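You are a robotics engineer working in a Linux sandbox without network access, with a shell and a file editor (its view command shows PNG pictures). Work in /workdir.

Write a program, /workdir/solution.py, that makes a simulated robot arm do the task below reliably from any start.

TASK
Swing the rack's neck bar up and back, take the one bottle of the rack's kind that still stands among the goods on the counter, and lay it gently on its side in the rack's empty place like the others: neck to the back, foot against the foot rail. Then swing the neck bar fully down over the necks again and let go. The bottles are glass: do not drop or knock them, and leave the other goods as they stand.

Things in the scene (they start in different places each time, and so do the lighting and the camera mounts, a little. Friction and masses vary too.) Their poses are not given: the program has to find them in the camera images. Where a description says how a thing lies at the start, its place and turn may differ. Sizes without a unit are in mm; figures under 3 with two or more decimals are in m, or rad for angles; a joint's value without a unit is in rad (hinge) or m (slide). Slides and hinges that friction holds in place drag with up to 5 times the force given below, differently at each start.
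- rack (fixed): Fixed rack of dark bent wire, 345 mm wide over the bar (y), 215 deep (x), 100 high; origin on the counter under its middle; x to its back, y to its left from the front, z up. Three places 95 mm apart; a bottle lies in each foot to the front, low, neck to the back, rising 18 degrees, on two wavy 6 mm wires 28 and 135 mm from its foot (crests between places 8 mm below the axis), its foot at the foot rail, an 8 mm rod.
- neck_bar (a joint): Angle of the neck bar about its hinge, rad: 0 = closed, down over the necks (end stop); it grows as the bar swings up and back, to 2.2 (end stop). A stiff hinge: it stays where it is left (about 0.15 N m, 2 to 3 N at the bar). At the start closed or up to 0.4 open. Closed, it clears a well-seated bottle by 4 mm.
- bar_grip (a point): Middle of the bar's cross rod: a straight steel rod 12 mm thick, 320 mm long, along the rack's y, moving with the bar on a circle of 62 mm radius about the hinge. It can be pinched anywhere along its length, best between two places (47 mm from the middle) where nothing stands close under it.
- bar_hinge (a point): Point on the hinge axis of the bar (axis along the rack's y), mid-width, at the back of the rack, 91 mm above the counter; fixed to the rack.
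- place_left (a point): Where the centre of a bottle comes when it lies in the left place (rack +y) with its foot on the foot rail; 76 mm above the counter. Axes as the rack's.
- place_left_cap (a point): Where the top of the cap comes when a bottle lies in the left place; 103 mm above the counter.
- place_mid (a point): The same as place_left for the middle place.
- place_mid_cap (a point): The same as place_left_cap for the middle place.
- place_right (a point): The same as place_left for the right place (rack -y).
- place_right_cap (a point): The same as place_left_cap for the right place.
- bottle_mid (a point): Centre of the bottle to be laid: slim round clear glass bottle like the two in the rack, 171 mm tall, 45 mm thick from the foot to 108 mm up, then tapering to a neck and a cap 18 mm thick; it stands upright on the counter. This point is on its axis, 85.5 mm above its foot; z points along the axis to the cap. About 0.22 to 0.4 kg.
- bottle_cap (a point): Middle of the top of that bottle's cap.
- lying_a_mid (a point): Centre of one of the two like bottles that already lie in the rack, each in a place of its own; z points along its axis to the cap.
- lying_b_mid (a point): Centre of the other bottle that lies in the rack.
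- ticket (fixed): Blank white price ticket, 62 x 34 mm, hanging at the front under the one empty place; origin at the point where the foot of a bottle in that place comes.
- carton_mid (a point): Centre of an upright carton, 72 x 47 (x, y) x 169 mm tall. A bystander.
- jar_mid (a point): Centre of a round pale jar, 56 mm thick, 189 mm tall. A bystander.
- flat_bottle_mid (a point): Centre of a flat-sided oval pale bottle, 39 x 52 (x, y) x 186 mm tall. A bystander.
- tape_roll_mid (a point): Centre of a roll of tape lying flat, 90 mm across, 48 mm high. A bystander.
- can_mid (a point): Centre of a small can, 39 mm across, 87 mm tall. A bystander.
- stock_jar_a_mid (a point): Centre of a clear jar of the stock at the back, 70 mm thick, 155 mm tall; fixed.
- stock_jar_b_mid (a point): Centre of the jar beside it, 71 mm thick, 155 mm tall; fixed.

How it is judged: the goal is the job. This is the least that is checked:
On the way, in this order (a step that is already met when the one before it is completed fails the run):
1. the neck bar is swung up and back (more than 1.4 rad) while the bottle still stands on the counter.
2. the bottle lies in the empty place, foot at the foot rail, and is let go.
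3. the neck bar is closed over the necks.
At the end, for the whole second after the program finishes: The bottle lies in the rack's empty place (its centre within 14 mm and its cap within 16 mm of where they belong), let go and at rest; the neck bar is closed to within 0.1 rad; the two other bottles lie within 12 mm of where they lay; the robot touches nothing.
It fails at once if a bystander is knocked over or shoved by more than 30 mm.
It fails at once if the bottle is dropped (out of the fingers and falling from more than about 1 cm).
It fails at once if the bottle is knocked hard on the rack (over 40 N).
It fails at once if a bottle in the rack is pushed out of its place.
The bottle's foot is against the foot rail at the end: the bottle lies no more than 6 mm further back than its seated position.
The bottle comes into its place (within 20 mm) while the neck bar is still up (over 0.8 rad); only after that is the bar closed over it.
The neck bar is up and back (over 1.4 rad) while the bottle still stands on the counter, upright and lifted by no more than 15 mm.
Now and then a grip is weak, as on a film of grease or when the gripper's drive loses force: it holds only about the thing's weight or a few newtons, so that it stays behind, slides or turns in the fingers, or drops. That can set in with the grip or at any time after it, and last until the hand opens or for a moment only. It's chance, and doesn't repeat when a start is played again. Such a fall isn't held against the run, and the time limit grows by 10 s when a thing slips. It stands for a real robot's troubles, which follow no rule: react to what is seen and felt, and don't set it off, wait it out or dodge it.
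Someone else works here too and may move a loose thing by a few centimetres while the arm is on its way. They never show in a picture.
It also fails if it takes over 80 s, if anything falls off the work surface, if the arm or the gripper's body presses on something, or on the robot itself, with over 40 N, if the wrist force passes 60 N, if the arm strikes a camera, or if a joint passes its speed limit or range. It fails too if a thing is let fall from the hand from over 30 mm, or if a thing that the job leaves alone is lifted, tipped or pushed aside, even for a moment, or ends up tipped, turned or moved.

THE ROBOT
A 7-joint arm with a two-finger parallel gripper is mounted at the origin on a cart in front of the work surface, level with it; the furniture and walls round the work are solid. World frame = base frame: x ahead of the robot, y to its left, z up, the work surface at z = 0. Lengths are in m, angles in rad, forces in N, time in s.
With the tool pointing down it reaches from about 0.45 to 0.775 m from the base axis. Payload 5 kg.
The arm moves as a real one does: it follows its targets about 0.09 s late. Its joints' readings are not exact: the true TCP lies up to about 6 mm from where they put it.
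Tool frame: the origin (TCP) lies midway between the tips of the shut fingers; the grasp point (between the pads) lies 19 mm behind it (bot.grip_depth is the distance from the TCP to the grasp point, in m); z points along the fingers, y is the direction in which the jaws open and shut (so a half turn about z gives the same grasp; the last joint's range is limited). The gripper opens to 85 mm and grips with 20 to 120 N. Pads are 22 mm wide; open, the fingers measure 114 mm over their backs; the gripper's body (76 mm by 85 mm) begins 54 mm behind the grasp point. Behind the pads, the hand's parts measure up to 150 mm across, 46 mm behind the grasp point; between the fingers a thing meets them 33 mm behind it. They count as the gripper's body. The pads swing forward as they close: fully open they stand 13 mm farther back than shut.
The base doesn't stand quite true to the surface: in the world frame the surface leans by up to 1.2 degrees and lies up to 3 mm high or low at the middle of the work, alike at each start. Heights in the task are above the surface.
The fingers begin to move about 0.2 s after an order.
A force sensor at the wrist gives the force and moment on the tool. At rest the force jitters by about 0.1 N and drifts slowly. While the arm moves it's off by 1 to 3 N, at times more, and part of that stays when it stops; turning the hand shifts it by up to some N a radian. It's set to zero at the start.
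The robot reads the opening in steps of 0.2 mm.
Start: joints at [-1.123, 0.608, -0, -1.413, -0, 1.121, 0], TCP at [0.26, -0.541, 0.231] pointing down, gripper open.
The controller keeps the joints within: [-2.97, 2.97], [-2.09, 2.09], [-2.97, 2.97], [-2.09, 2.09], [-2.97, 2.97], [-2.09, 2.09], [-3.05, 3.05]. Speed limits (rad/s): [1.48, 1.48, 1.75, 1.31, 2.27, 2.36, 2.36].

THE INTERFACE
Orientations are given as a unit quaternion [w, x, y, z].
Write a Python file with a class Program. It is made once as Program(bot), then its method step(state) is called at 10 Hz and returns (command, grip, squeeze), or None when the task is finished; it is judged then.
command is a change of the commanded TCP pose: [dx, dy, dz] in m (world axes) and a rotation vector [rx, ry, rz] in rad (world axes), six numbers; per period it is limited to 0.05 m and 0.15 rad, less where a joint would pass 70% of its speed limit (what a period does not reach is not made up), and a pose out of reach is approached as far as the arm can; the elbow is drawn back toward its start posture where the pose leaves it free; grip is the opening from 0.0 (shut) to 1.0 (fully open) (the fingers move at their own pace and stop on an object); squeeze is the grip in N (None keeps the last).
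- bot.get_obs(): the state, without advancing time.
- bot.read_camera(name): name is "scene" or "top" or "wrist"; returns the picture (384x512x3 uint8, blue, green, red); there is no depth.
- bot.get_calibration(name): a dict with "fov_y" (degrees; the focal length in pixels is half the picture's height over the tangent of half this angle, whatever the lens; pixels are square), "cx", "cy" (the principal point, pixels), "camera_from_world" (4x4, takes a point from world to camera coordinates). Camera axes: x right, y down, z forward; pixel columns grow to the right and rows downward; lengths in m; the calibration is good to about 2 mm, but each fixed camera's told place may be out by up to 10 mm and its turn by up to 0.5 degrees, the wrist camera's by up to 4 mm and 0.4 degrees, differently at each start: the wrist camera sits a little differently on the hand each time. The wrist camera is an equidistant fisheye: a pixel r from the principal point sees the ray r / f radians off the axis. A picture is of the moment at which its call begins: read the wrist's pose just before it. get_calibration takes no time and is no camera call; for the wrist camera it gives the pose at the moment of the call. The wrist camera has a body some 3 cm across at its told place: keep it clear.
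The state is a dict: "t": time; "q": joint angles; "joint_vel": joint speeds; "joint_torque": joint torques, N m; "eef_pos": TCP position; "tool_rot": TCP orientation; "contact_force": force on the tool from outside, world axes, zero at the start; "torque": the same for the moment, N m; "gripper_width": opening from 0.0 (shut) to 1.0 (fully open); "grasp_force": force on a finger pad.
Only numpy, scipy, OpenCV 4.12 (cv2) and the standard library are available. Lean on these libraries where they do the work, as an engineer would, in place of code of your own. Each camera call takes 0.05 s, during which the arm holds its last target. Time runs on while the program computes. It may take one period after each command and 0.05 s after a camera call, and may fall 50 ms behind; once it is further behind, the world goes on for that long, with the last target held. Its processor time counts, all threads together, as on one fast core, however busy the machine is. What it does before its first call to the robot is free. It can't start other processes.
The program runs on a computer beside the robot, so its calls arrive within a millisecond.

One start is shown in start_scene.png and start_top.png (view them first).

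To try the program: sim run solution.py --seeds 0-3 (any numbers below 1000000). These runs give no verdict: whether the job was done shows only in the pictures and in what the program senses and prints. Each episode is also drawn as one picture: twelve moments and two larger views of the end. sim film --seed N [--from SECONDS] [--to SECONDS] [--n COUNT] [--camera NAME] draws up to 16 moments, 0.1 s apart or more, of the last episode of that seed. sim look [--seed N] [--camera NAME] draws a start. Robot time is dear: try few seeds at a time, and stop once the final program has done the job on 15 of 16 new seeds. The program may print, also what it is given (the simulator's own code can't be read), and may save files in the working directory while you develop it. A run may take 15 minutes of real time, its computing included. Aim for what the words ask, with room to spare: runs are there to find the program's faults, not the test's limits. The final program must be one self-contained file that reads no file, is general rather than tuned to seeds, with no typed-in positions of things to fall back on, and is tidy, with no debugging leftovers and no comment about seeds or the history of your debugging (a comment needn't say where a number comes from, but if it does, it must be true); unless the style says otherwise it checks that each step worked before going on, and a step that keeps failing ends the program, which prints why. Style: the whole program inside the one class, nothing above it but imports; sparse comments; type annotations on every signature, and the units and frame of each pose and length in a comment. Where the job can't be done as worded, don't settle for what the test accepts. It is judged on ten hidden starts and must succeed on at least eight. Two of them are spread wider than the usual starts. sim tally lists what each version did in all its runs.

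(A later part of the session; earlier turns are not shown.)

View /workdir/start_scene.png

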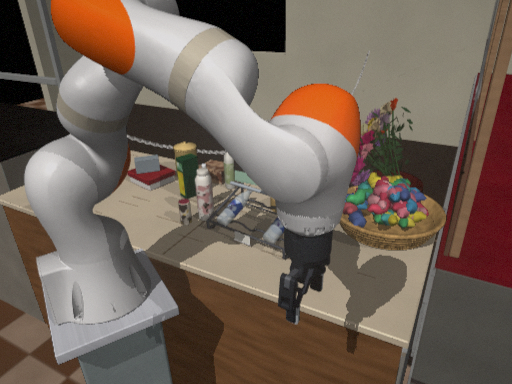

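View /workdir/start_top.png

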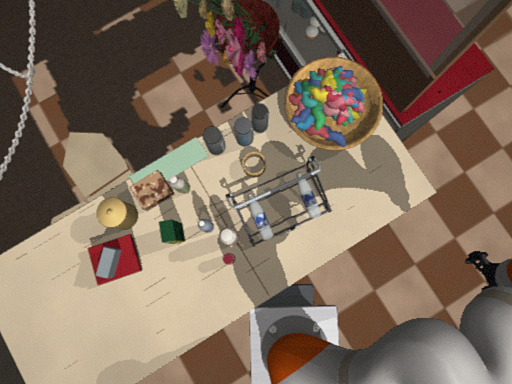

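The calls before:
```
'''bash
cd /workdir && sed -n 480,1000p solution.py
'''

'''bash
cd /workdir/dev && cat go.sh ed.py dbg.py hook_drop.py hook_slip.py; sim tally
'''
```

```text

        def fit(slant: float, offset: np.ndarray) -> tuple[np.ndarray, np.ndarray]:
            return self._fit(view, model, np.array([slant, offset[0], offset[2], offset[1], 0]),
                             np.array([0.04, 0.003, 0.003, 0.0006, 0.015]), (12, 6, 3))

        slant = self._slant(self.held)
        offset = (self.held - self._hold(slant))[0]
        grip, hits = fit(slant, offset)
        self.dbg = [hits.mean(), hits.sum()]
        if hits.mean() < 0.6:
            guesses = []
            for turned in np.arange(max(slant - 0.35, 0.62), slant + 0.36, 0.07):
                axis = self._hold(turned)[1]
                offsets = (np.arange(-0.036, 0.009, 0.003)[:, None, None] * axis + offset * [0, 1, 0]
                           + np.arange(-0.009, 0.01, 0.0015)[:, None] * np.cross(axis, [0, 1, 0])).reshape(-1, 3)
                score, shift = self._scan(view, model(np.array([turned, 0, 0, 0, 0])), offsets @ view.tool.T, 5)
                guesses.append((score, turned, *shift @ view.tool))
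            others = [fit(guess[1], np.array(guess[2:])) for guess in sorted(guesses)[-2:]]
            other, other_hits = others[np.argmax([found[1].sum() for found in others])]
            self.dbg += [other_hits.mean(), other_hits.sum()]
            if other_hits.sum() > 1.25 * hits.sum() and other_hits.mean() > max(hits.mean(), 0.45):
                grip, hits = other, other_hits
        return self._hold(*grip[:3]) + [[0, grip[3], 0], [0, 0, 0]] if hits.mean() > 0.4 else None

    def _map_goods(self, top: View, bottle: Array) -> None:
        """Maps all but the bottle: a cell is solid as far up as the top camera sees no counter through it."""
        def shows(mask: np.ndarray) -> np.ndarray:
            return self._sample(mask.astype(np.float32), pixels, 0) != 0

        cells = np.indices(self.MAP_SHAPE).transpose(1, 2, 0) * self.MAP_CELL + self.MAP_CORNER
        floor = np.dstack([cells, np.zeros(self.MAP_SHAPE)])
        local = self._to_rack(floor)
        pixels = self._project(top, floor[:, :, None] + self.UP * (self.MAP_LEVELS - local[..., 2:])[..., None])
        own = np.zeros(top.warmth.shape, np.uint8)
        outline = np.rint(self._project(top, self._bottle_outline(top, bottle)[0])).astype(np.int32)
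        own = cv2.dilate(cv2.fillConvexPoly(own, cv2.convexHull(outline), 1), np.ones((5, 5)))
        goods = cv2.morphologyEx((1 - self._counter_mask(top)) & (1 - own), cv2.MORPH_OPEN, np.ones((2, 2)))
        # Small goods are convex, which mends patches that have the counter's colour.
        for blob in cv2.findContours(goods, cv2.RETR_LIST, cv2.CHAIN_APPROX_SIMPLE)[0]:
            patch = cv2.fillConvexPoly(np.zeros_like(goods), cv2.convexHull(blob), 1) > 0
            if max(cv2.boundingRect(blob)[2:]) < 34 and goods[patch].mean() > 0.7:
                goods[patch] = 1
        blue, green, red = cv2.split(top.image)
        can, carton = (red > 1.6 * green) & (red > 1.4 * blue), (green > 1.25 * red) & (green < 110)
        rim = np.ones((5, 5))
        hidden = (shows(own) | shows(cv2.dilate(can.astype(np.uint8), rim)) & (self.MAP_LEVELS > 0.09)
                  | shows(cv2.dilate(carton.astype(np.uint8), rim)) & (self.MAP_LEVELS > 0.18))
        bulk = shows(cv2.dilate(goods, np.ones((2, 2))) | cv2.dilate(goods, np.ones((2, 2)), anchor=(0, 0)))
        solid = np.logical_and.accumulate(bulk | shows(own), axis=2) & ~hidden
        heights = np.max(solid * (self.MAP_LEVELS + 0.005), axis=2).astype(np.float32)
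        heights = cv2.morphologyEx(heights, cv2.MORPH_OPEN, np.ones((3, 3)))
        # Thin low things, such as the tape roll's wall, leave no column of their own.
        heights = np.maximum(heights, 0.06 * shows(goods)[..., 2])
        x, y = local[..., 0], abs(local[..., 1])
        in_rack = (x > -0.112) & (x < 0.16) & (y < 0.178)
        heights[in_rack] = np.where(x > 0.085, 0.15, np.interp(x, (-0.1, 0.085), (0.045, 0.105))
                                    + 0.03 * (y < 0.122))[in_rack]
        self.heights = heights
        self.gaps = self.MAP_CELL * np.dstack([
            cv2.distanceTransform((heights < level - 0.005).astype(np.uint8), cv2.DIST_L2, 5).clip(0, 200)
            for level in self.MAP_LEVELS])

    # ---- Planning ----

    def _clearance(self, poses: Array, spheres: Array) -> Array:
        """Least distance (m) from spheres (tool frame) at hand poses to the goods and the rack."""
        centres = poses[..., None, :3] + spheres[..., :3] @ np.swapaxes(self._tool_axes(poses), -1, -2)
        cells = np.rint((centres[..., :2] - self.MAP_CORNER) / self.MAP_CELL).astype(int)
        cells = cells.clip(0, np.subtract(self.MAP_SHAPE, 1))
        height = self._to_rack(centres)[..., 2]
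        over = (height[..., None] - self.MAP_LEVELS - 0.005).clip(0)
        distance = np.hypot(self.gaps[cells[..., 0], cells[..., 1]], over).min(axis=-1)
        return np.min(distance - spheres[..., 3], axis=-1)

    def _kinematics(self, joints: Array) -> tuple[Array, Array, Array]:
        """TCP positions (world, m), tool axes and Jacobians for rows of joint angles."""
        frame, point, origins, axes = np.tile(np.eye(3), (len(joints), 1, 1)), np.zeros(3), [], []
        for index, axis in enumerate(np.array([[0, 0, 1], [0, 1, 0], [0, 0, 1], [0, -1, 0]] * 2)[:7]):
            point = point + frame[..., 2] * self.LINKS[index]
            origins.append(point)
            axes.append(frame @ axis)
            frame = frame @ Rotation.from_rotvec(np.outer(joints[:, index], axis)).as_matrix()
        point = point + frame[..., 2] * self.LINKS[-1]
        jacobian = np.concatenate([np.cross(axes, point - np.array(origins)), axes], axis=2)
        return point, frame * [-1, -1, 1], jacobian.transpose(1, 2, 0)

    def _joint_room(self, routes: Array) -> Array:
        """Plays routes (rows of hand poses) through a model of the controller; the least room (rad) left."""
        joints, room = np.tile(self.state["q"], (len(routes), 1)), np.full(len(routes), np.inf)
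        last = np.tile(self.pose, (len(routes), 1))
        for goal in np.swapaxes(routes, 0, 1):
            count = int(np.median(np.max(abs(goal - last) / [0.02, 0.02, 0.02, 0.06, 0.06], axis=1))) + 6
            for poses in np.linspace(last, goal, count + 1)[1:]:
                point, tool, jacobian = self._kinematics(joints)
                error = np.hstack([poses[:, :3] - point,
                                   Rotation.from_matrix(self._tool_axes(poses) @ np.swapaxes(tool, 1, 2)).as_rotvec()])
                pull = (self.ELBOW_PULL * (self.home - joints))[..., None]
                across = np.swapaxes(jacobian, 1, 2)
                joints = joints + (pull + across @ np.linalg.solve(jacobian @ across + 1e-5 * np.eye(6),
                                                                   error[..., None] - jacobian @ pull))[..., 0]
                room = np.minimum.reduce([room, np.min(self.JOINT_RANGE - abs(joints), axis=1), -joints[:, 3] - 0.25])
            last = goal
        return room

    def _with_bottle(self, held: Array) -> Array:
        """Spheres (tool frame, m) round the hand and a held bottle."""
        heights = np.arange(0.02, 0.17, 0.02)
        glass = np.column_stack([held[0] + np.outer(heights, held[1]), np.interp(heights, *self.PROFILE) + 0.002])
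        return np.vstack([self.HAND, glass])

    @staticmethod
    def _at_height(poses: Array, height: Any) -> Array:
        level = poses.copy()
        level[..., 2] = height
        return level

    def _carry_room(self, start: Array, end: Array, held: Array, heights: Array) -> Array:
        """Clearance (m) of hand and bottle on level ways between hand poses, for each TCP height (m)."""
        way = np.linspace(start, end, 24)
        return np.array([self._clearance(self._at_height(way, height), self._with_bottle(held)).min(axis=0)
                         for height in heights])

    def _carry_height(self, start: Array, end: Array) -> float:
        """The lowest TCP height (m) that takes the held bottle over the goods and suits the arm."""
        heights = np.linspace(0.2, self.CARRY_HEIGHT, 6)
        routes = np.array([[self._at_height(start, height), self._at_height(end, height), end] for height in heights])
        good = (self._carry_room(start, end, self.held, heights) > 0.025) & (self._joint_room(routes) > 0.08)
        return float(heights[good][0] if good.any() else heights[-1])

    def _can_lay(self, held: Array) -> bool:
        """Whether this grip keeps the wrist camera off the open bar and the fingers off the wires."""
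        pose = self._hand_pose(held, self._seat(self.place_y), self.rack[3])
        camera = self._to_rack(pose[:3] + self._tool_axes(pose) @ self.HAND[-1, :3])
        gap = (self._rod(self.rack[6], 0) - camera)[[0, 2]]
        return bool(np.hypot(gap[0].clip(0), gap[1].clip(max=0)) > 0.034 and pose[4] < 0.45
                    and 0.05 < self._grip_height(held) < 0.116)

    def _over_place(self, held: Array) -> Array:
        return self._raised(self._hand_pose(held, self._seat(self.place_y), self.rack[3]), 0.11)

    def _plan_grip(self, bottles: Array, costs: Array, margin: float) -> Optional[tuple[Array, Array, float]]:
        """Chooses among bottle poses (world) and side grips on them, clear of the goods by margin (m).

        Returns the bottle pose, the grip's tool-frame bottle pose and the hand's yaw.
        """
        bearings = np.arctan2(bottles[:, 0, 1], bottles[:, 0, 0])[:, None]
        if bottles[0, 1, 2] > 0.8:
            slants, yaws = (48, 56, 63), bearings + np.radians(np.arange(-132, 133, 4 if len(bottles) == 1 else 12))
        else:
            slants = (72, 81, 90)
            yaws = self._nearest_turn(np.arctan2(bottles[:, 1, 1], bottles[:, 1, 0])[:, None], bearings)
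        holds = np.array([self._hold(slant) for slant in np.radians(slants)])
        grips = np.array([self._hand_pose(held, bottles[:, None], yaws) for held in holds])
        hold, which = np.indices(grips.shape[:3])[:2]
        wrist = grips[..., :3] - self._tool_axes(grips)[..., 2] * self.LINKS[-1] - self.UP * self.LINKS[1]
        within = abs(np.linalg.norm(wrist, axis=-1) - 0.61) < 0.185
        within &= np.array([self._can_lay(held) for held in holds])[hold]
        grips, hold, which = grips[within], hold[within], which[within]
        if len(grips) == 0:
            return None
        clear = self._clearance(grips, self.HAND)
        merit = (np.minimum(clear, 0.03) - costs[which] - 0.03 * abs(np.radians(slants)[hold] - 0.93)
                 - 0.002 * abs(grips[:, 3] - self.rack[3]))
        keep = [index for index in np.argsort(-merit) if clear[index] > margin][:200]
        if not keep:
            return None
        grips, hold, which, merit = grips[keep], hold[keep], which[keep], merit[keep]
        over = np.array([self._over_place(held) for held in holds])[hold]
        room = self._joint_room(np.stack([
            self._at_height(grips, self.CLEAR_HEIGHT), grips, self._at_height(grips, self.CARRY_HEIGHT),
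            self._at_height(over, self.CARRY_HEIGHT), self._raised(over, -0.11)], axis=1))
        best = np.argmax(np.where(room > 0.08, merit + 0.04 * np.minimum(room, 0.25), -np.inf))
        self.dbg = (clear[keep][best], room[best], (room > 0.08).sum())
        return (bottles[which[best]], holds[hold[best]], grips[best, 3]) if room[best] > 0.08 else None

    def _plan_shift(self, bottle: Array) -> Optional[tuple[Array, Array]]:
        """Hand poses on the bottle's cap where it stands, and at a free spot that allows a side grip."""
        yaws = np.arctan2(bottle[0, 1], bottle[0, 0]) + np.radians(np.arange(-90, 91, 10))
        starts = self._hand_pose(self.NECK_HOLD, bottle, yaws)
        clear = self._clearance(starts, self.HAND)
        start = starts[np.argmax(np.minimum(clear, 0.025) - 0.002 * abs(yaws - self.pose[3]))]
        cells = np.argwhere(self.gaps[::6, ::6, 0] > 0.055) * 6 * self.MAP_CELL + self.MAP_CORNER
        cells = cells[(abs(np.linalg.norm(cells, axis=1) - 0.6) < 0.15)
                      & (abs(np.linalg.norm(cells - bottle[0, :2], axis=1) - 0.2) < 0.17)]
        if len(cells) == 0:
            return None
        spots = np.array([[self._on_counter(np.append(cell, 0)), self.UP] for cell in cells])
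        ends = self._hand_pose(self.NECK_HOLD, spots, start[3])
        lifts = self._shift_height(np.broadcast_to(start, ends.shape), ends) - start[2]
        costs = 0.04 * np.linalg.norm(ends[:, :2] - start[:2], axis=1) + 0.15 * lifts
        plan = self._plan_grip(spots, costs, 0.014)
        if plan is None or self._clearance(start, self.HAND) < 0:
            return None
        end = self._hand_pose(self.NECK_HOLD, plan[0], start[3])
        height = self._shift_height(start, end)
        route = np.array([[start, self._at_height(start, height), self._at_height(end, height), end]])
        return (start, end) if self._joint_room(route)[0] > 0 else None

    def _shift_height(self, start: Array, end: Array) -> Array:
        """TCP heights (m) for carrying by the cap: just off the counter where the way is free."""
        low = np.max(start[..., 2]) + 0.01
        at_start = self._clearance(self._at_height(start, low), self._with_bottle(self.NECK_HOLD))
        on_way = self._carry_room(start, end, self.NECK_HOLD, np.array([low]))[0]
        return np.where(on_way > np.clip(at_start - 0.001, 0.001, 0.006), low, low + 0.205)

    # ---- Moving ----

    def _force(self) -> Array:
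        return np.array(self.state["contact_force"])

    def _width(self) -> float:
        return self.state["gripper_width"] * self.STROKE

    def _twist(self, start: Array, end: Array) -> Array:
        turn = Rotation.from_matrix(self._tool_axes(end) @ self._tool_axes(start).T)
        return np.append(end[:3] - start[:3], turn.as_rotvec())

    def _send(self, pose: Array) -> Steps:
        """Commands a hand pose for one period."""
        twist, self.pose = self._twist(self.pose, pose), pose.copy()
        yield twist, self.opening / self.STROKE, self.squeeze
        if self.carrying and self._width() < 0.008:
            self.carrying = False
            raise self.Lost("the bottle fell out of the fingers")

    def _rest(self, periods: int) -> Steps:
        for _ in range(periods):
            yield from self._send(self.pose)

    def _weak(self) -> bool:
        return self.state["grasp_force"] < 0.3 * self.GRIP_FORCE

    def _move(self, goal: Array, speed: float = 0.35, settle: int = 2, wary: bool = False) -> Steps:
        """Goes straight to a hand pose at up to speed (m/s); a wary move ends when the grip weakens."""
        start, calm, done, rate = self.pose, self._force(), 0.0, 0.0
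        way, turn = np.linalg.norm(goal[:3] - start[:3]), np.linalg.norm(goal[3:] - start[3:])
        fastest = self.PERIOD / max(way / speed, turn / (0.9 if self.carrying else 1.3), 0.1)
        gain = self.PERIOD ** 2 / max(way / (0.5 if self.carrying else 0.8), turn / 2.5, 0.03)
< truncated lines 239-247 >
...     raise self.Failure("the hand met something on its way")
            if np.linalg.norm(self.state["eef_pos"] - self.pose[:3]) > 0.07:
                raise self.Failure("the arm cannot follow")
        yield from self._rest(settle)

    def _touch(self, direction: Array, distance: float, speed: float, force: float) -> Steps:
        """Creeps along a world direction for up to distance (m) at speed (m/s); True if it met force."""
        calm, stride = self._force(), np.append(direction * speed * self.PERIOD, [0, 0])
        for _ in range(int(distance / (speed * self.PERIOD))):
            yield from self._send(self.pose + stride)
            if (calm - self._force()) @ direction > force:
                yield from self._send(self.pose - stride)
                return True
        return False

    def _set_fingers(self, opening: float, squeeze: float) -> Steps:
        """Orders an opening (m) and waits until the fingers stand still."""
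        self.opening, self.squeeze = opening, squeeze
        yield from self._rest(3)
        for _ in range(12):
            before = self._width()
            yield from self._rest(1)
            if abs(self._width() - before) < 0.0005:
                break

    def _rise(self) -> Steps:
        if self.pose[2] < self.CLEAR_HEIGHT - 0.001:
            yield from self._move(self._at_height(self.pose, self.CLEAR_HEIGHT), settle=0)

    def _look_from(self, eye: Array, yaw: float) -> Steps:
        """Brings the wrist camera over a world point (m), as near as the arm reaches, fingers down and open."""
        pose = np.array([0, 0, self.CLEAR_HEIGHT, yaw, 0])
        pose[:2] = (eye - self._tool_axes(pose) @ self.HAND[-1, :3])[:2]
        reach = np.linalg.norm(pose[:2])
        pose[:2] *= np.clip(reach, 0.42, 0.745) / reach
        yield from self._rise()
        self.opening = self.STROKE
        yield from self._move(pose, settle=3)
        # Make up for whatever the controller had to cut from earlier commands.
        actual = Rotation.from_quat(self.state["tool_rot"], scalar_first=True)
        behind = np.append(pose[:3] - self.state["eef_pos"],
                           (Rotation.from_matrix(self._tool_axes(pose)) * actual.inv()).as_rotvec())
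        if np.max(abs(behind) / [1, 1, 1, 4, 4, 4]) > 0.003:
            for _ in range(5):
                yield behind / 5, 1.0, self.squeeze
            yield from self._rest(3)

    # ---- The neck bar ----

    def _look_at_bar(self, x: float = 0.0, y: float = 0.0) -> Steps:
        """Looks past the rod at a gap between the wires, from x and y further on (rack frame, m)."""
        eye = self._rod(self.rack[6], 0.075 * np.sign(self.bar_yaw) + y)
        if self.rack[6] < 1.0:
            eye[0] += (eye[0] - 0.062) * (0.40 - eye[2]) / (eye[2] - 0.05)
        yield from self._look_from(self._from_rack(eye + [x, 0, 0]), self.bar_yaw)

    def _read_rack(self, y: float = 0.0) -> Steps:
        """Measures the rack and its bar, moving on while the picture is poor; returns the view."""
        for x in (0.0, -0.04, 0.04, 0.0):
            expected = self.rack[6]
            yield from self._look_at_bar(x, y)
            view = self._look("wrist")
            if self._measure_rack(view) and abs(self.rack[6] - expected) < 0.3:
                return view
        raise self.Failure("the wrist camera does not show the rack and its bar")

    def _swing(self, target: float) -> Steps:
        """Takes the rod loosely between the fingers and pushes it round to a bar angle or the closed stop.

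        A tight pinch would roll the rod along the pads and strain the hinge. The hand runs a little
        ahead of the rod's rise and fall, so that friction on the pushing pad always helps.
        """
        def pose(angle: float, lag: float) -> np.ndarray:
            rising = max(abs(upright - first) - max(way * (upright - angle), 0), 0) * (way * (upright - first) > 0)
            lead = 0.009 * rising - 0.005 * (abs(angle - first) - rising)
            rod = self._rod(angle, self.ROD_Y) + [way * lag, 0, lead - self.ROD_DEPTH]
            return np.r_[self._from_rack(rod), self.bar_yaw, 0]

        first, upright = self.rack[6], np.pi / 2 - self.BAR_RISE
        way, play = np.sign(target - first), self.ROD_OPENING / 2 - 0.006
        self.opening, self.squeeze = self.ROD_OPENING, 100.0
        yield from self._move(self._raised(pose(first, 0), 0.04), settle=0)
        yield from self._move(pose(first, 0), 0.1)
        calm, angle, rate, drag = self._force(), first, 0.0, 15.0
        yield from self._move(pose(first, play), 0.02, settle=0)
        while way * (target - angle) > 1e-6:
            rate = min(rate + 0.015, 0.065, 0.008 + 0.22 * max(target - angle if way > 0 else angle - 0.03, 0))
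            angle += way * min(rate, abs(target - angle))
            yield from self._send(pose(angle, play))
            push = np.linalg.norm(self._force() - calm)
            ending = angle > 1.5 if way > 0 else angle < 0.15
            if not ending:
                drag += 0.3 * (push - drag)
            if push > 32 or (ending and push > max(drag, 10) + 7):
                break
        self.rack[6] = max(angle, 0.0)
        yield from self._move(pose(angle, 0), 0.05, settle=1)

    def _set_bar(self, target: float, low: float, high: float) -> Steps:
        """Swings the bar toward target until it is seen between the angles low and high."""
        for _ in range(4):
            yield from self._swing(target)
            yield from self._read_rack()
            if low < self.rack[6] < high:
                return
        raise self.Failure(f"the neck bar stays at {self.rack[6]:.2f} rad")

    # ---- The bottle ----

    def _inspect(self, bottle: Array) -> Steps:
        """Looks down on the bottle near a world pose; returns its measured pose."""
        middle, yaw = bottle[0] + 0.085 * bottle[1], np.arctan2(bottle[0, 1], bottle[0, 0]) + 0.3
        for aside in (0.0, 0.06, -0.06):
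            offset = Rotation.from_rotvec(self.UP * yaw).apply([0.07, aside, 0])
            yield from self._look_from(middle + offset, yaw)
            found = self._measure_bottle(self._look("wrist"), bottle, 0.06)
            if found is not None:
                return found
        raise self.Lost("the wrist camera does not show the bottle")

    def _grip(self, bottle: Array, held: Array, yaw: float, opening: float) -> Steps:
        """Comes down on the bottle, checking on the way that it is still there, and closes the fingers.

        Returns its pose as last seen (world); self.carrying tells whether it was gripped.
        """
        planned = bottle
        yield from self._rise()
        yield from self._move(self._at_height(self._hand_pose(held, bottle, yaw), self.CLEAR_HEIGHT), settle=0)
        self.opening = opening
        over_cap = bottle[0, 2] + self.PROFILE[0, -1] + 0.02 - self._hand_pose(held, bottle, yaw)[2]
        for height in (over_cap, 0.04) if over_cap > 0.06 else (over_cap,):
            yield from self._move(self._raised(self._hand_pose(held, bottle, yaw), height), 0.25, settle=3)
            seen = self._measure_bottle(self._look("wrist"), bottle, 0.05)
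            if seen is None:
                return (yield from self._inspect(bottle))
            bottle = seen
            if np.linalg.norm(bottle[0, :2] - planned[0, :2]) > 0.008:
                return bottle
        yield from self._move(self._hand_pose(held, bottle, yaw), 0.08)
        self.unloaded = self._force()
        yield from self._set_fingers(0.0, self.GRIP_FORCE)
        thickness = 2 * np.interp(self._grip_height(held), *self.PROFILE)
        self.held, self.carrying = held, abs(self._width() + 0.002 - thickness) < 0.006 and not self._weak()
        if not self.carrying:
            yield from self._set_fingers(opening, 20.0)
        return bottle

    def _grip_height(self, held: Array) -> float:
        """How far above its foot (m) the pads hold a bottle."""
        return float(([0, 0, -self.GRIP_DEPTH] - held[0]) @ held[1])

    def _let_go(self, opening: float) -> Steps:
        self.carrying = False
        yield from self._set_fingers(opening, 20.0)

    def _lower(self, distance: float) -> Steps:
        if not (yield from self._touch(-self.UP, distance, 0.007, 2.2)):
            raise self.Failure("the bottle finds no support")

    def _put_down(self, pose: Array, lowest: float, opening: float) -> Steps:
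        """Lowers the bottle until it rests, at a hand pose or down to a TCP height (m), and lets go."""
        yield from self._move(self._at_height(pose, max(pose[2], lowest) + 0.004), 0.15, settle=3)
        # After a slip the bottle may be resting already.
        if self.unloaded[2] - self._force()[2] > 0.5:
            yield from self._lower(self.pose[2] - lowest + 0.015)
        yield from self._let_go(opening)

    def _shift(self, bottle: Array, start: Array, end: Array) -> Steps:
        """Takes the bottle by its cap to where the hand has room; returns where it should stand."""
        bottle = yield from self._grip(bottle, self.NECK_HOLD, start[3], 0.045)
        if not self.carrying:
            return bottle
        start, end = self.pose, self._raised(end, self._to_rack(bottle[0])[2])
        before = self._measure_bottle(self._look("wrist"), bottle, 0.003)
        yield from self._move(self._raised(start, 0.008), 0.04, settle=4)
        after = self._measure_bottle(self._look("wrist"), bottle + [0.008 * self.UP, np.zeros(3)], 0.003)
        stayed = before is not None and after is not None and (after - before)[0, 2] < 0.0045
        if stayed or self._weak() or self.unloaded[2] - self._force()[2] < 1.3:
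            print("The cap slips in the fingers: setting the bottle down for a new grip.")
            end = start
        else:
            height = self._shift_height(start, end)
            yield from self._move(self._at_height(start, height), 0.2, settle=0)
            yield from self._move(self._at_height(end, height), 0.15, settle=0)
        yield from self._put_down(end, end[2], 0.045)
        return np.array([self._in_world(self.NECK_HOLD, self.pose[:3], self._tool_axes(self.pose))[0], self.UP])

    def _slip(self, view: View) -> float:
        """Measures the held bottle anew; how far (m) its ends have moved in the hand."""
        seen = self._measure_held(view)
        if seen is None:
            return 0.0
        change, self.held = seen - self.held, seen
        return max(np.linalg.norm(change[0]), np.linalg.norm(change[0] + self.PROFILE[0, -1] * change[1]))

    def _lay(self) -> Steps:
        """Lowers the held bottle onto the wires, slides it to the foot rail and lets go."""
        seat = self._seat(self.place_y)
        behind = seat + [0.007 * seat[1], np.zeros(3)]
        pose = self._hand_pose(self.held, behind, self.rack[3])
        yield from self._move(self._raised(pose, 0.025), 0.2, settle=3)
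        self._slip(self._look("wrist"))
        if self._can_lay(self.held):
            pose = self._hand_pose(self.held, behind, self.rack[3])
        yield from self._move(self._raised(pose, 0.006), 0.06, settle=3)
        yield from self._lower(0.024)
        yield from self._move(self._raised(self.pose, 0.0012), settle=3)
        yield from self._touch(-seat[1], 0.02, 0.008, 3.5)
        yield from self._rest(2)
        yield from self._touch(-self.UP, 0.005, 0.006, 2.0)
        yield from self._let_go(0.062)

    def _bring(self, bottle: Array, held: Array, yaw: float) -> Steps:
        """Takes the bottle by its side and lays it in the rack; returns where it should now be."""
        bottle = yield from self._grip(bottle, held, yaw, self.GRIP_OPENING)
        if not self.carrying:
            return bottle
        self._slip(self._look("wrist"))
        start, over = self.pose, self._over_place(self.held)
        height = self._carry_height(start, over)
        for pose in (self._raised(start, 0.012), self._at_height(start, height)):
            yield from self._move(pose, 0.25, wary=True)
            if self._weak() or self._slip(self._look("wrist")) > 0.006:
                break
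        else:
            yield from self._move(self._at_height(over, height), 0.3, settle=3)
            view = self._look("wrist")
            self._slip(view)
            rack, hits = self._fit_rack(view, self.rack, (0.003, 0.003, 0.002, 0.004, 0.003, 0.003, 1e-4), (8, 4, 2))
            self.dbg2 = (hits.sum(), rack - self.rack)
            if hits.sum() > 30:
                self.rack = rack
            if self._can_lay(self.held):
                yield from self._lay()
                return self._seat(self.place_y)
            yield from self._move(self._at_height(start, height + 0.02), 0.3)
        print("The bottle slips in the fingers: setting it down for a new grip.")
        self._slip(self._look("wrist"))
        rest = self._hand_pose(self.held, bottle, yaw)
        yield from self._move(self._at_height(rest, min(rest[2] + 0.025, self.pose[2])), 0.2)
        self._slip(self._look("wrist"))
        yield from self._put_down(self._hand_pose(self.held, bottle, yaw), start[2], self.GRIP_OPENING)
        return bottle

    def _in_place(self, bottle: Array) -> bool:
        return bool(np.linalg.norm((bottle - self._seat(self.place_y))[0]) < 0.04 and 0.2 < bottle[1, 2] < 0.5)

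    def _seat_bottle(self) -> Steps:
        """Checks the bottle in its place, and grips and lays it again while it is off the rail."""
        for attempt in range(3):
            view = yield from self._read_rack(0.4 * self.place_y)
            seat = self._seat(self.place_y)
            bottle = self._measure_bottle(view, seat, 0.03)
            if bottle is None:
                return False
            # Depth is the weak part of one picture, so follow the sight line to the plane of the seat.
            middle, left = np.array([1, self.GRIP_HEIGHT]), self._rack_axes()[:, 1]
            sight, normal = middle @ bottle - view.eye, np.cross(seat[1], left)
            bottle[0] -= sight * (middle @ (bottle - seat) @ normal) / (sight @ normal)
            off = (bottle - seat)[0]
            if abs(off @ seat[1]) < 0.0035 and abs(off @ left) < 0.005 and abs(bottle[1] @ left) < 0.06:
                return True
            if attempt < 2:
                yield from self._grip(bottle, self._hold(np.radians(70)), self.rack[3], 0.062)
                if self.carrying:
                    yield from self._move(self._raised(self.pose, 0.02), 0.1)
                    yield from self._lay()
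        raise self.Failure("the bottle does not settle against the foot rail")

    def _survey(self, top: View, fallen: bool) -> Steps:
        """Finds the bottle on the counter and maps the goods round it; returns its world pose."""
        rough = self._find_bottle(top, fallen)
        bottle = yield from self._inspect(rough)
        if np.linalg.norm(bottle[0, :2] - rough[0, :2]) < 0.01:
            top.eye[:2] += bottle[0, :2] - rough[0, :2]
```

```text
#!/bin/bash
cd /workdir; cat solution.py ${2:+dev/$2} dev/dbg.py > dev/run.py; sim run dev/run.py --seeds $1 > /tmp/o.txt; cat /tmp/o.txt
awk '/^seed [0-9]+:/{s=$2;gsub(":","",s)} /^    ID/{system("mv dev/data/r_"$2".pkl dev/data/r"s".pkl")}' /tmp/o.txt
class Ed:
    def __init__(s,f='/workdir/solution.py'): s.f=f; s.s=open(f).read()
    def cut(s,a,b,new):
        i=s.s.index(a);j=s.s.index(b,i) if b else len(s.s);s.s=s.s[:i]+new+s.s[j:]
    def rep(s,a,b):
        assert s.s.count(a)==1,(a,s.s.count(a));s.s=s.s.replace(a,b)
    def save(s): open(s.f,'w').write(s.s)


import pickle as _pk, traceback as _tb
np.set_printoptions(precision=4,suppress=True,linewidth=170)
_P=Program
class _Bot:
    def __init__(s,b): s.b=b; s.shots=[]
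    def get_obs(s): s.o=s.b.get_obs(); return s.o
    def get_calibration(s,n): s.c=s.b.get_calibration(n); return s.c
    def read_camera(s,n):
        im=s.b.read_camera(n); s.shots.append((n,s.o,s.c,im)); return im
class Program(_P):
    def __init__(s,bot):
        s.log=[]; s.calls=[]; s.tag=[]; super().__init__(_Bot(bot))
    def step(s,st):
        try: r=super().step(st)
        except Exception: print(_tb.format_exc()); r=None
        s.log.append((st,s.pose.copy(),s.opening,'/'.join(s.tag)))
        if r is None or st['t']>79.7 and not hasattr(s,'saved'):
            s.saved=1;h='%.5f'%s.bot.shots[0][2]['camera_from_world'][0][3]; print('ID',h)
            _pk.dump((s.log,s.bot.shots,s.calls),open('dev/data/r_%s.pkl'%h,'wb'))
        return r
def _wrap(n):
    f=getattr(_P,n)
    def g(s,*a,**k):
        pre=dict(rack=s.rack.copy(),held=s.held.copy(),cs=s.camera_shift.copy(),cr=s.camera_roll,place=s.place_y)
        r=f(s,*a,**k); t=s.state['t']; o=r
        if n=='_measure_rack': o=(r,s.rack.copy(),np.array(s.dbg))
        if n=='_calibrate_wrist': o=(s.camera_shift,s.camera_roll)
        if n=='_measure_held' and r is not None: o=(round(float(np.degrees(s._slant(r))),1),((r-s._hold(s._slant(r)))[0]*1e3).round(1),np.round(s.dbg,2))
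        if n=='_plan_grip' and r is not None: o=(r[0][0],round(np.degrees(s._slant(r[1]))),round(np.degrees(r[2])),np.array(getattr(s,'dbg',0)))
        if n=='_measure_bottle' and r is not None: o=(r[0],((r-a[1])[0]*1e3).round(1),np.round(s.dbg,2))
        s.calls.append((n,len(s.bot.shots)-1,pre,[x for x in a if not isinstance(x,_P.View)],None if isinstance(r,_P.View) else r,s.rack.copy()))
        print('%.1f'%t,n,str(o).replace('\n','').replace('array','')); return r
    setattr(Program,n,g)
def _wrapg(n):
    f=getattr(_P,n)
    def g(s,*a,**k):
        if n=='_lay':print('refit',getattr(s,'dbg2',0))
        s.tag.append(n); t=s.state['t']; p=s.pose.copy()
        try: r=yield from f(s,*a,**k)
        finally: s.tag.pop()
        if n=='_touch': print('%.1f'%t,n,a[0],r,'went %.1f'%(np.linalg.norm(s.pose[:3]-p[:3])*1e3),s._force())
        elif n in('_swing','_shift','_bring','_put_down'): print('%.1f-%.1f'%(t,s.state['t']),n)
        return r
    setattr(Program,n,g)
for _n in('_measure_rack','_calibrate_wrist','_measure_held','_measure_bottle','_plan_grip','_plan_shift','_find_bottle'):
    if hasattr(_P,_n):_wrap(_n)
for _n in('_touch','_swing','_shift','_bring','_grip','_lay','_put_down','_move','_set_fingers'):
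    if hasattr(_P,_n):_wrapg(_n)

_Q=Program
class Program(_Q):
    fired=0
    def step(s,st):
        r=_Q.step(s,st)
        if r is not None and s.carrying and abs(s._slant(s.held))>.5 and st['eef_pos'][2]>.105 and s.fired<3:
            s.fired+=1; print('HOOK drop',st['t']); return r[0]+np.array([0,0,0,0,0,0]),.9,r[2]
        return r

_Q=Program
class Program(_Q):
    fired=0
    def _slip(s,view):
        r=_Q._slip(s,view)
        if s.pose[2]>.19 and not s.fired:
            s.fired=1; print('HOOK slip'); return .02
        return r
    def _touch(s,d,*a):
        if d[2]>-.9 and s.fired==1:
            s.fired=2; print('HOOK short'); yield from s._move(s.pose-np.append(d*.004,[0,0])+[0,0,.002,0,0],settle=3); return True
        return (yield from _Q._touch(s,d,*a))
version 1, dev/survey.py: 1 runs, on seeds 0; peak wrist force 3 N, highest fall 0 mm, largest shift of a thing to be left alone 0 mm
version 2, dev/dump.py: 24 runs, on seeds 0-23; peak wrist force 0 N, highest fall 0 mm, largest shift of a thing to be left alone 0 mm
version 3, dev/dump.py: 80 runs, on seeds 0-79; peak wrist force 0 N, highest fall 0 mm, largest shift of a thing to be left alone 0 mm
version 4, dev/survey.py: 8 runs, on seeds 1-8; peak wrist force 3 N, highest fall 0 mm, largest shift of a thing to be left alone 0 mm
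version 5, dev/run.py: 1 runs, on seeds 8; peak wrist force 34 N, highest fall 0 mm, largest shift of a thing to be left alone 0 mm
version 6, dev/run.py: 3 runs, on seeds 0-1,14; peak wrist force 40 N, highest fall 11 mm, largest shift of a thing to be left alone 0 mm
version 7, dev/run.py: 4 runs, on seeds 0,4-6; peak wrist force 20 N, highest fall 1 mm, largest shift of a thing to be left alone 0 mm
version 8, dev/run.py: 5 runs, on seeds 25,43,45,47,70; peak wrist force 18 N, highest fall 1 mm, largest shift of a thing to be left alone 0 mm
version 9, dev/run.py: 1 runs, on seeds 13; peak wrist force 10 N, highest fall 41 mm, largest shift of a thing to be left alone 0 mm
version 10, dev/run.py: 1 runs, on seeds 21; peak wrist force 18 N, highest fall 2 mm, largest shift of a thing to be left alone 0 mm
The program as it stands hasn't run.
```

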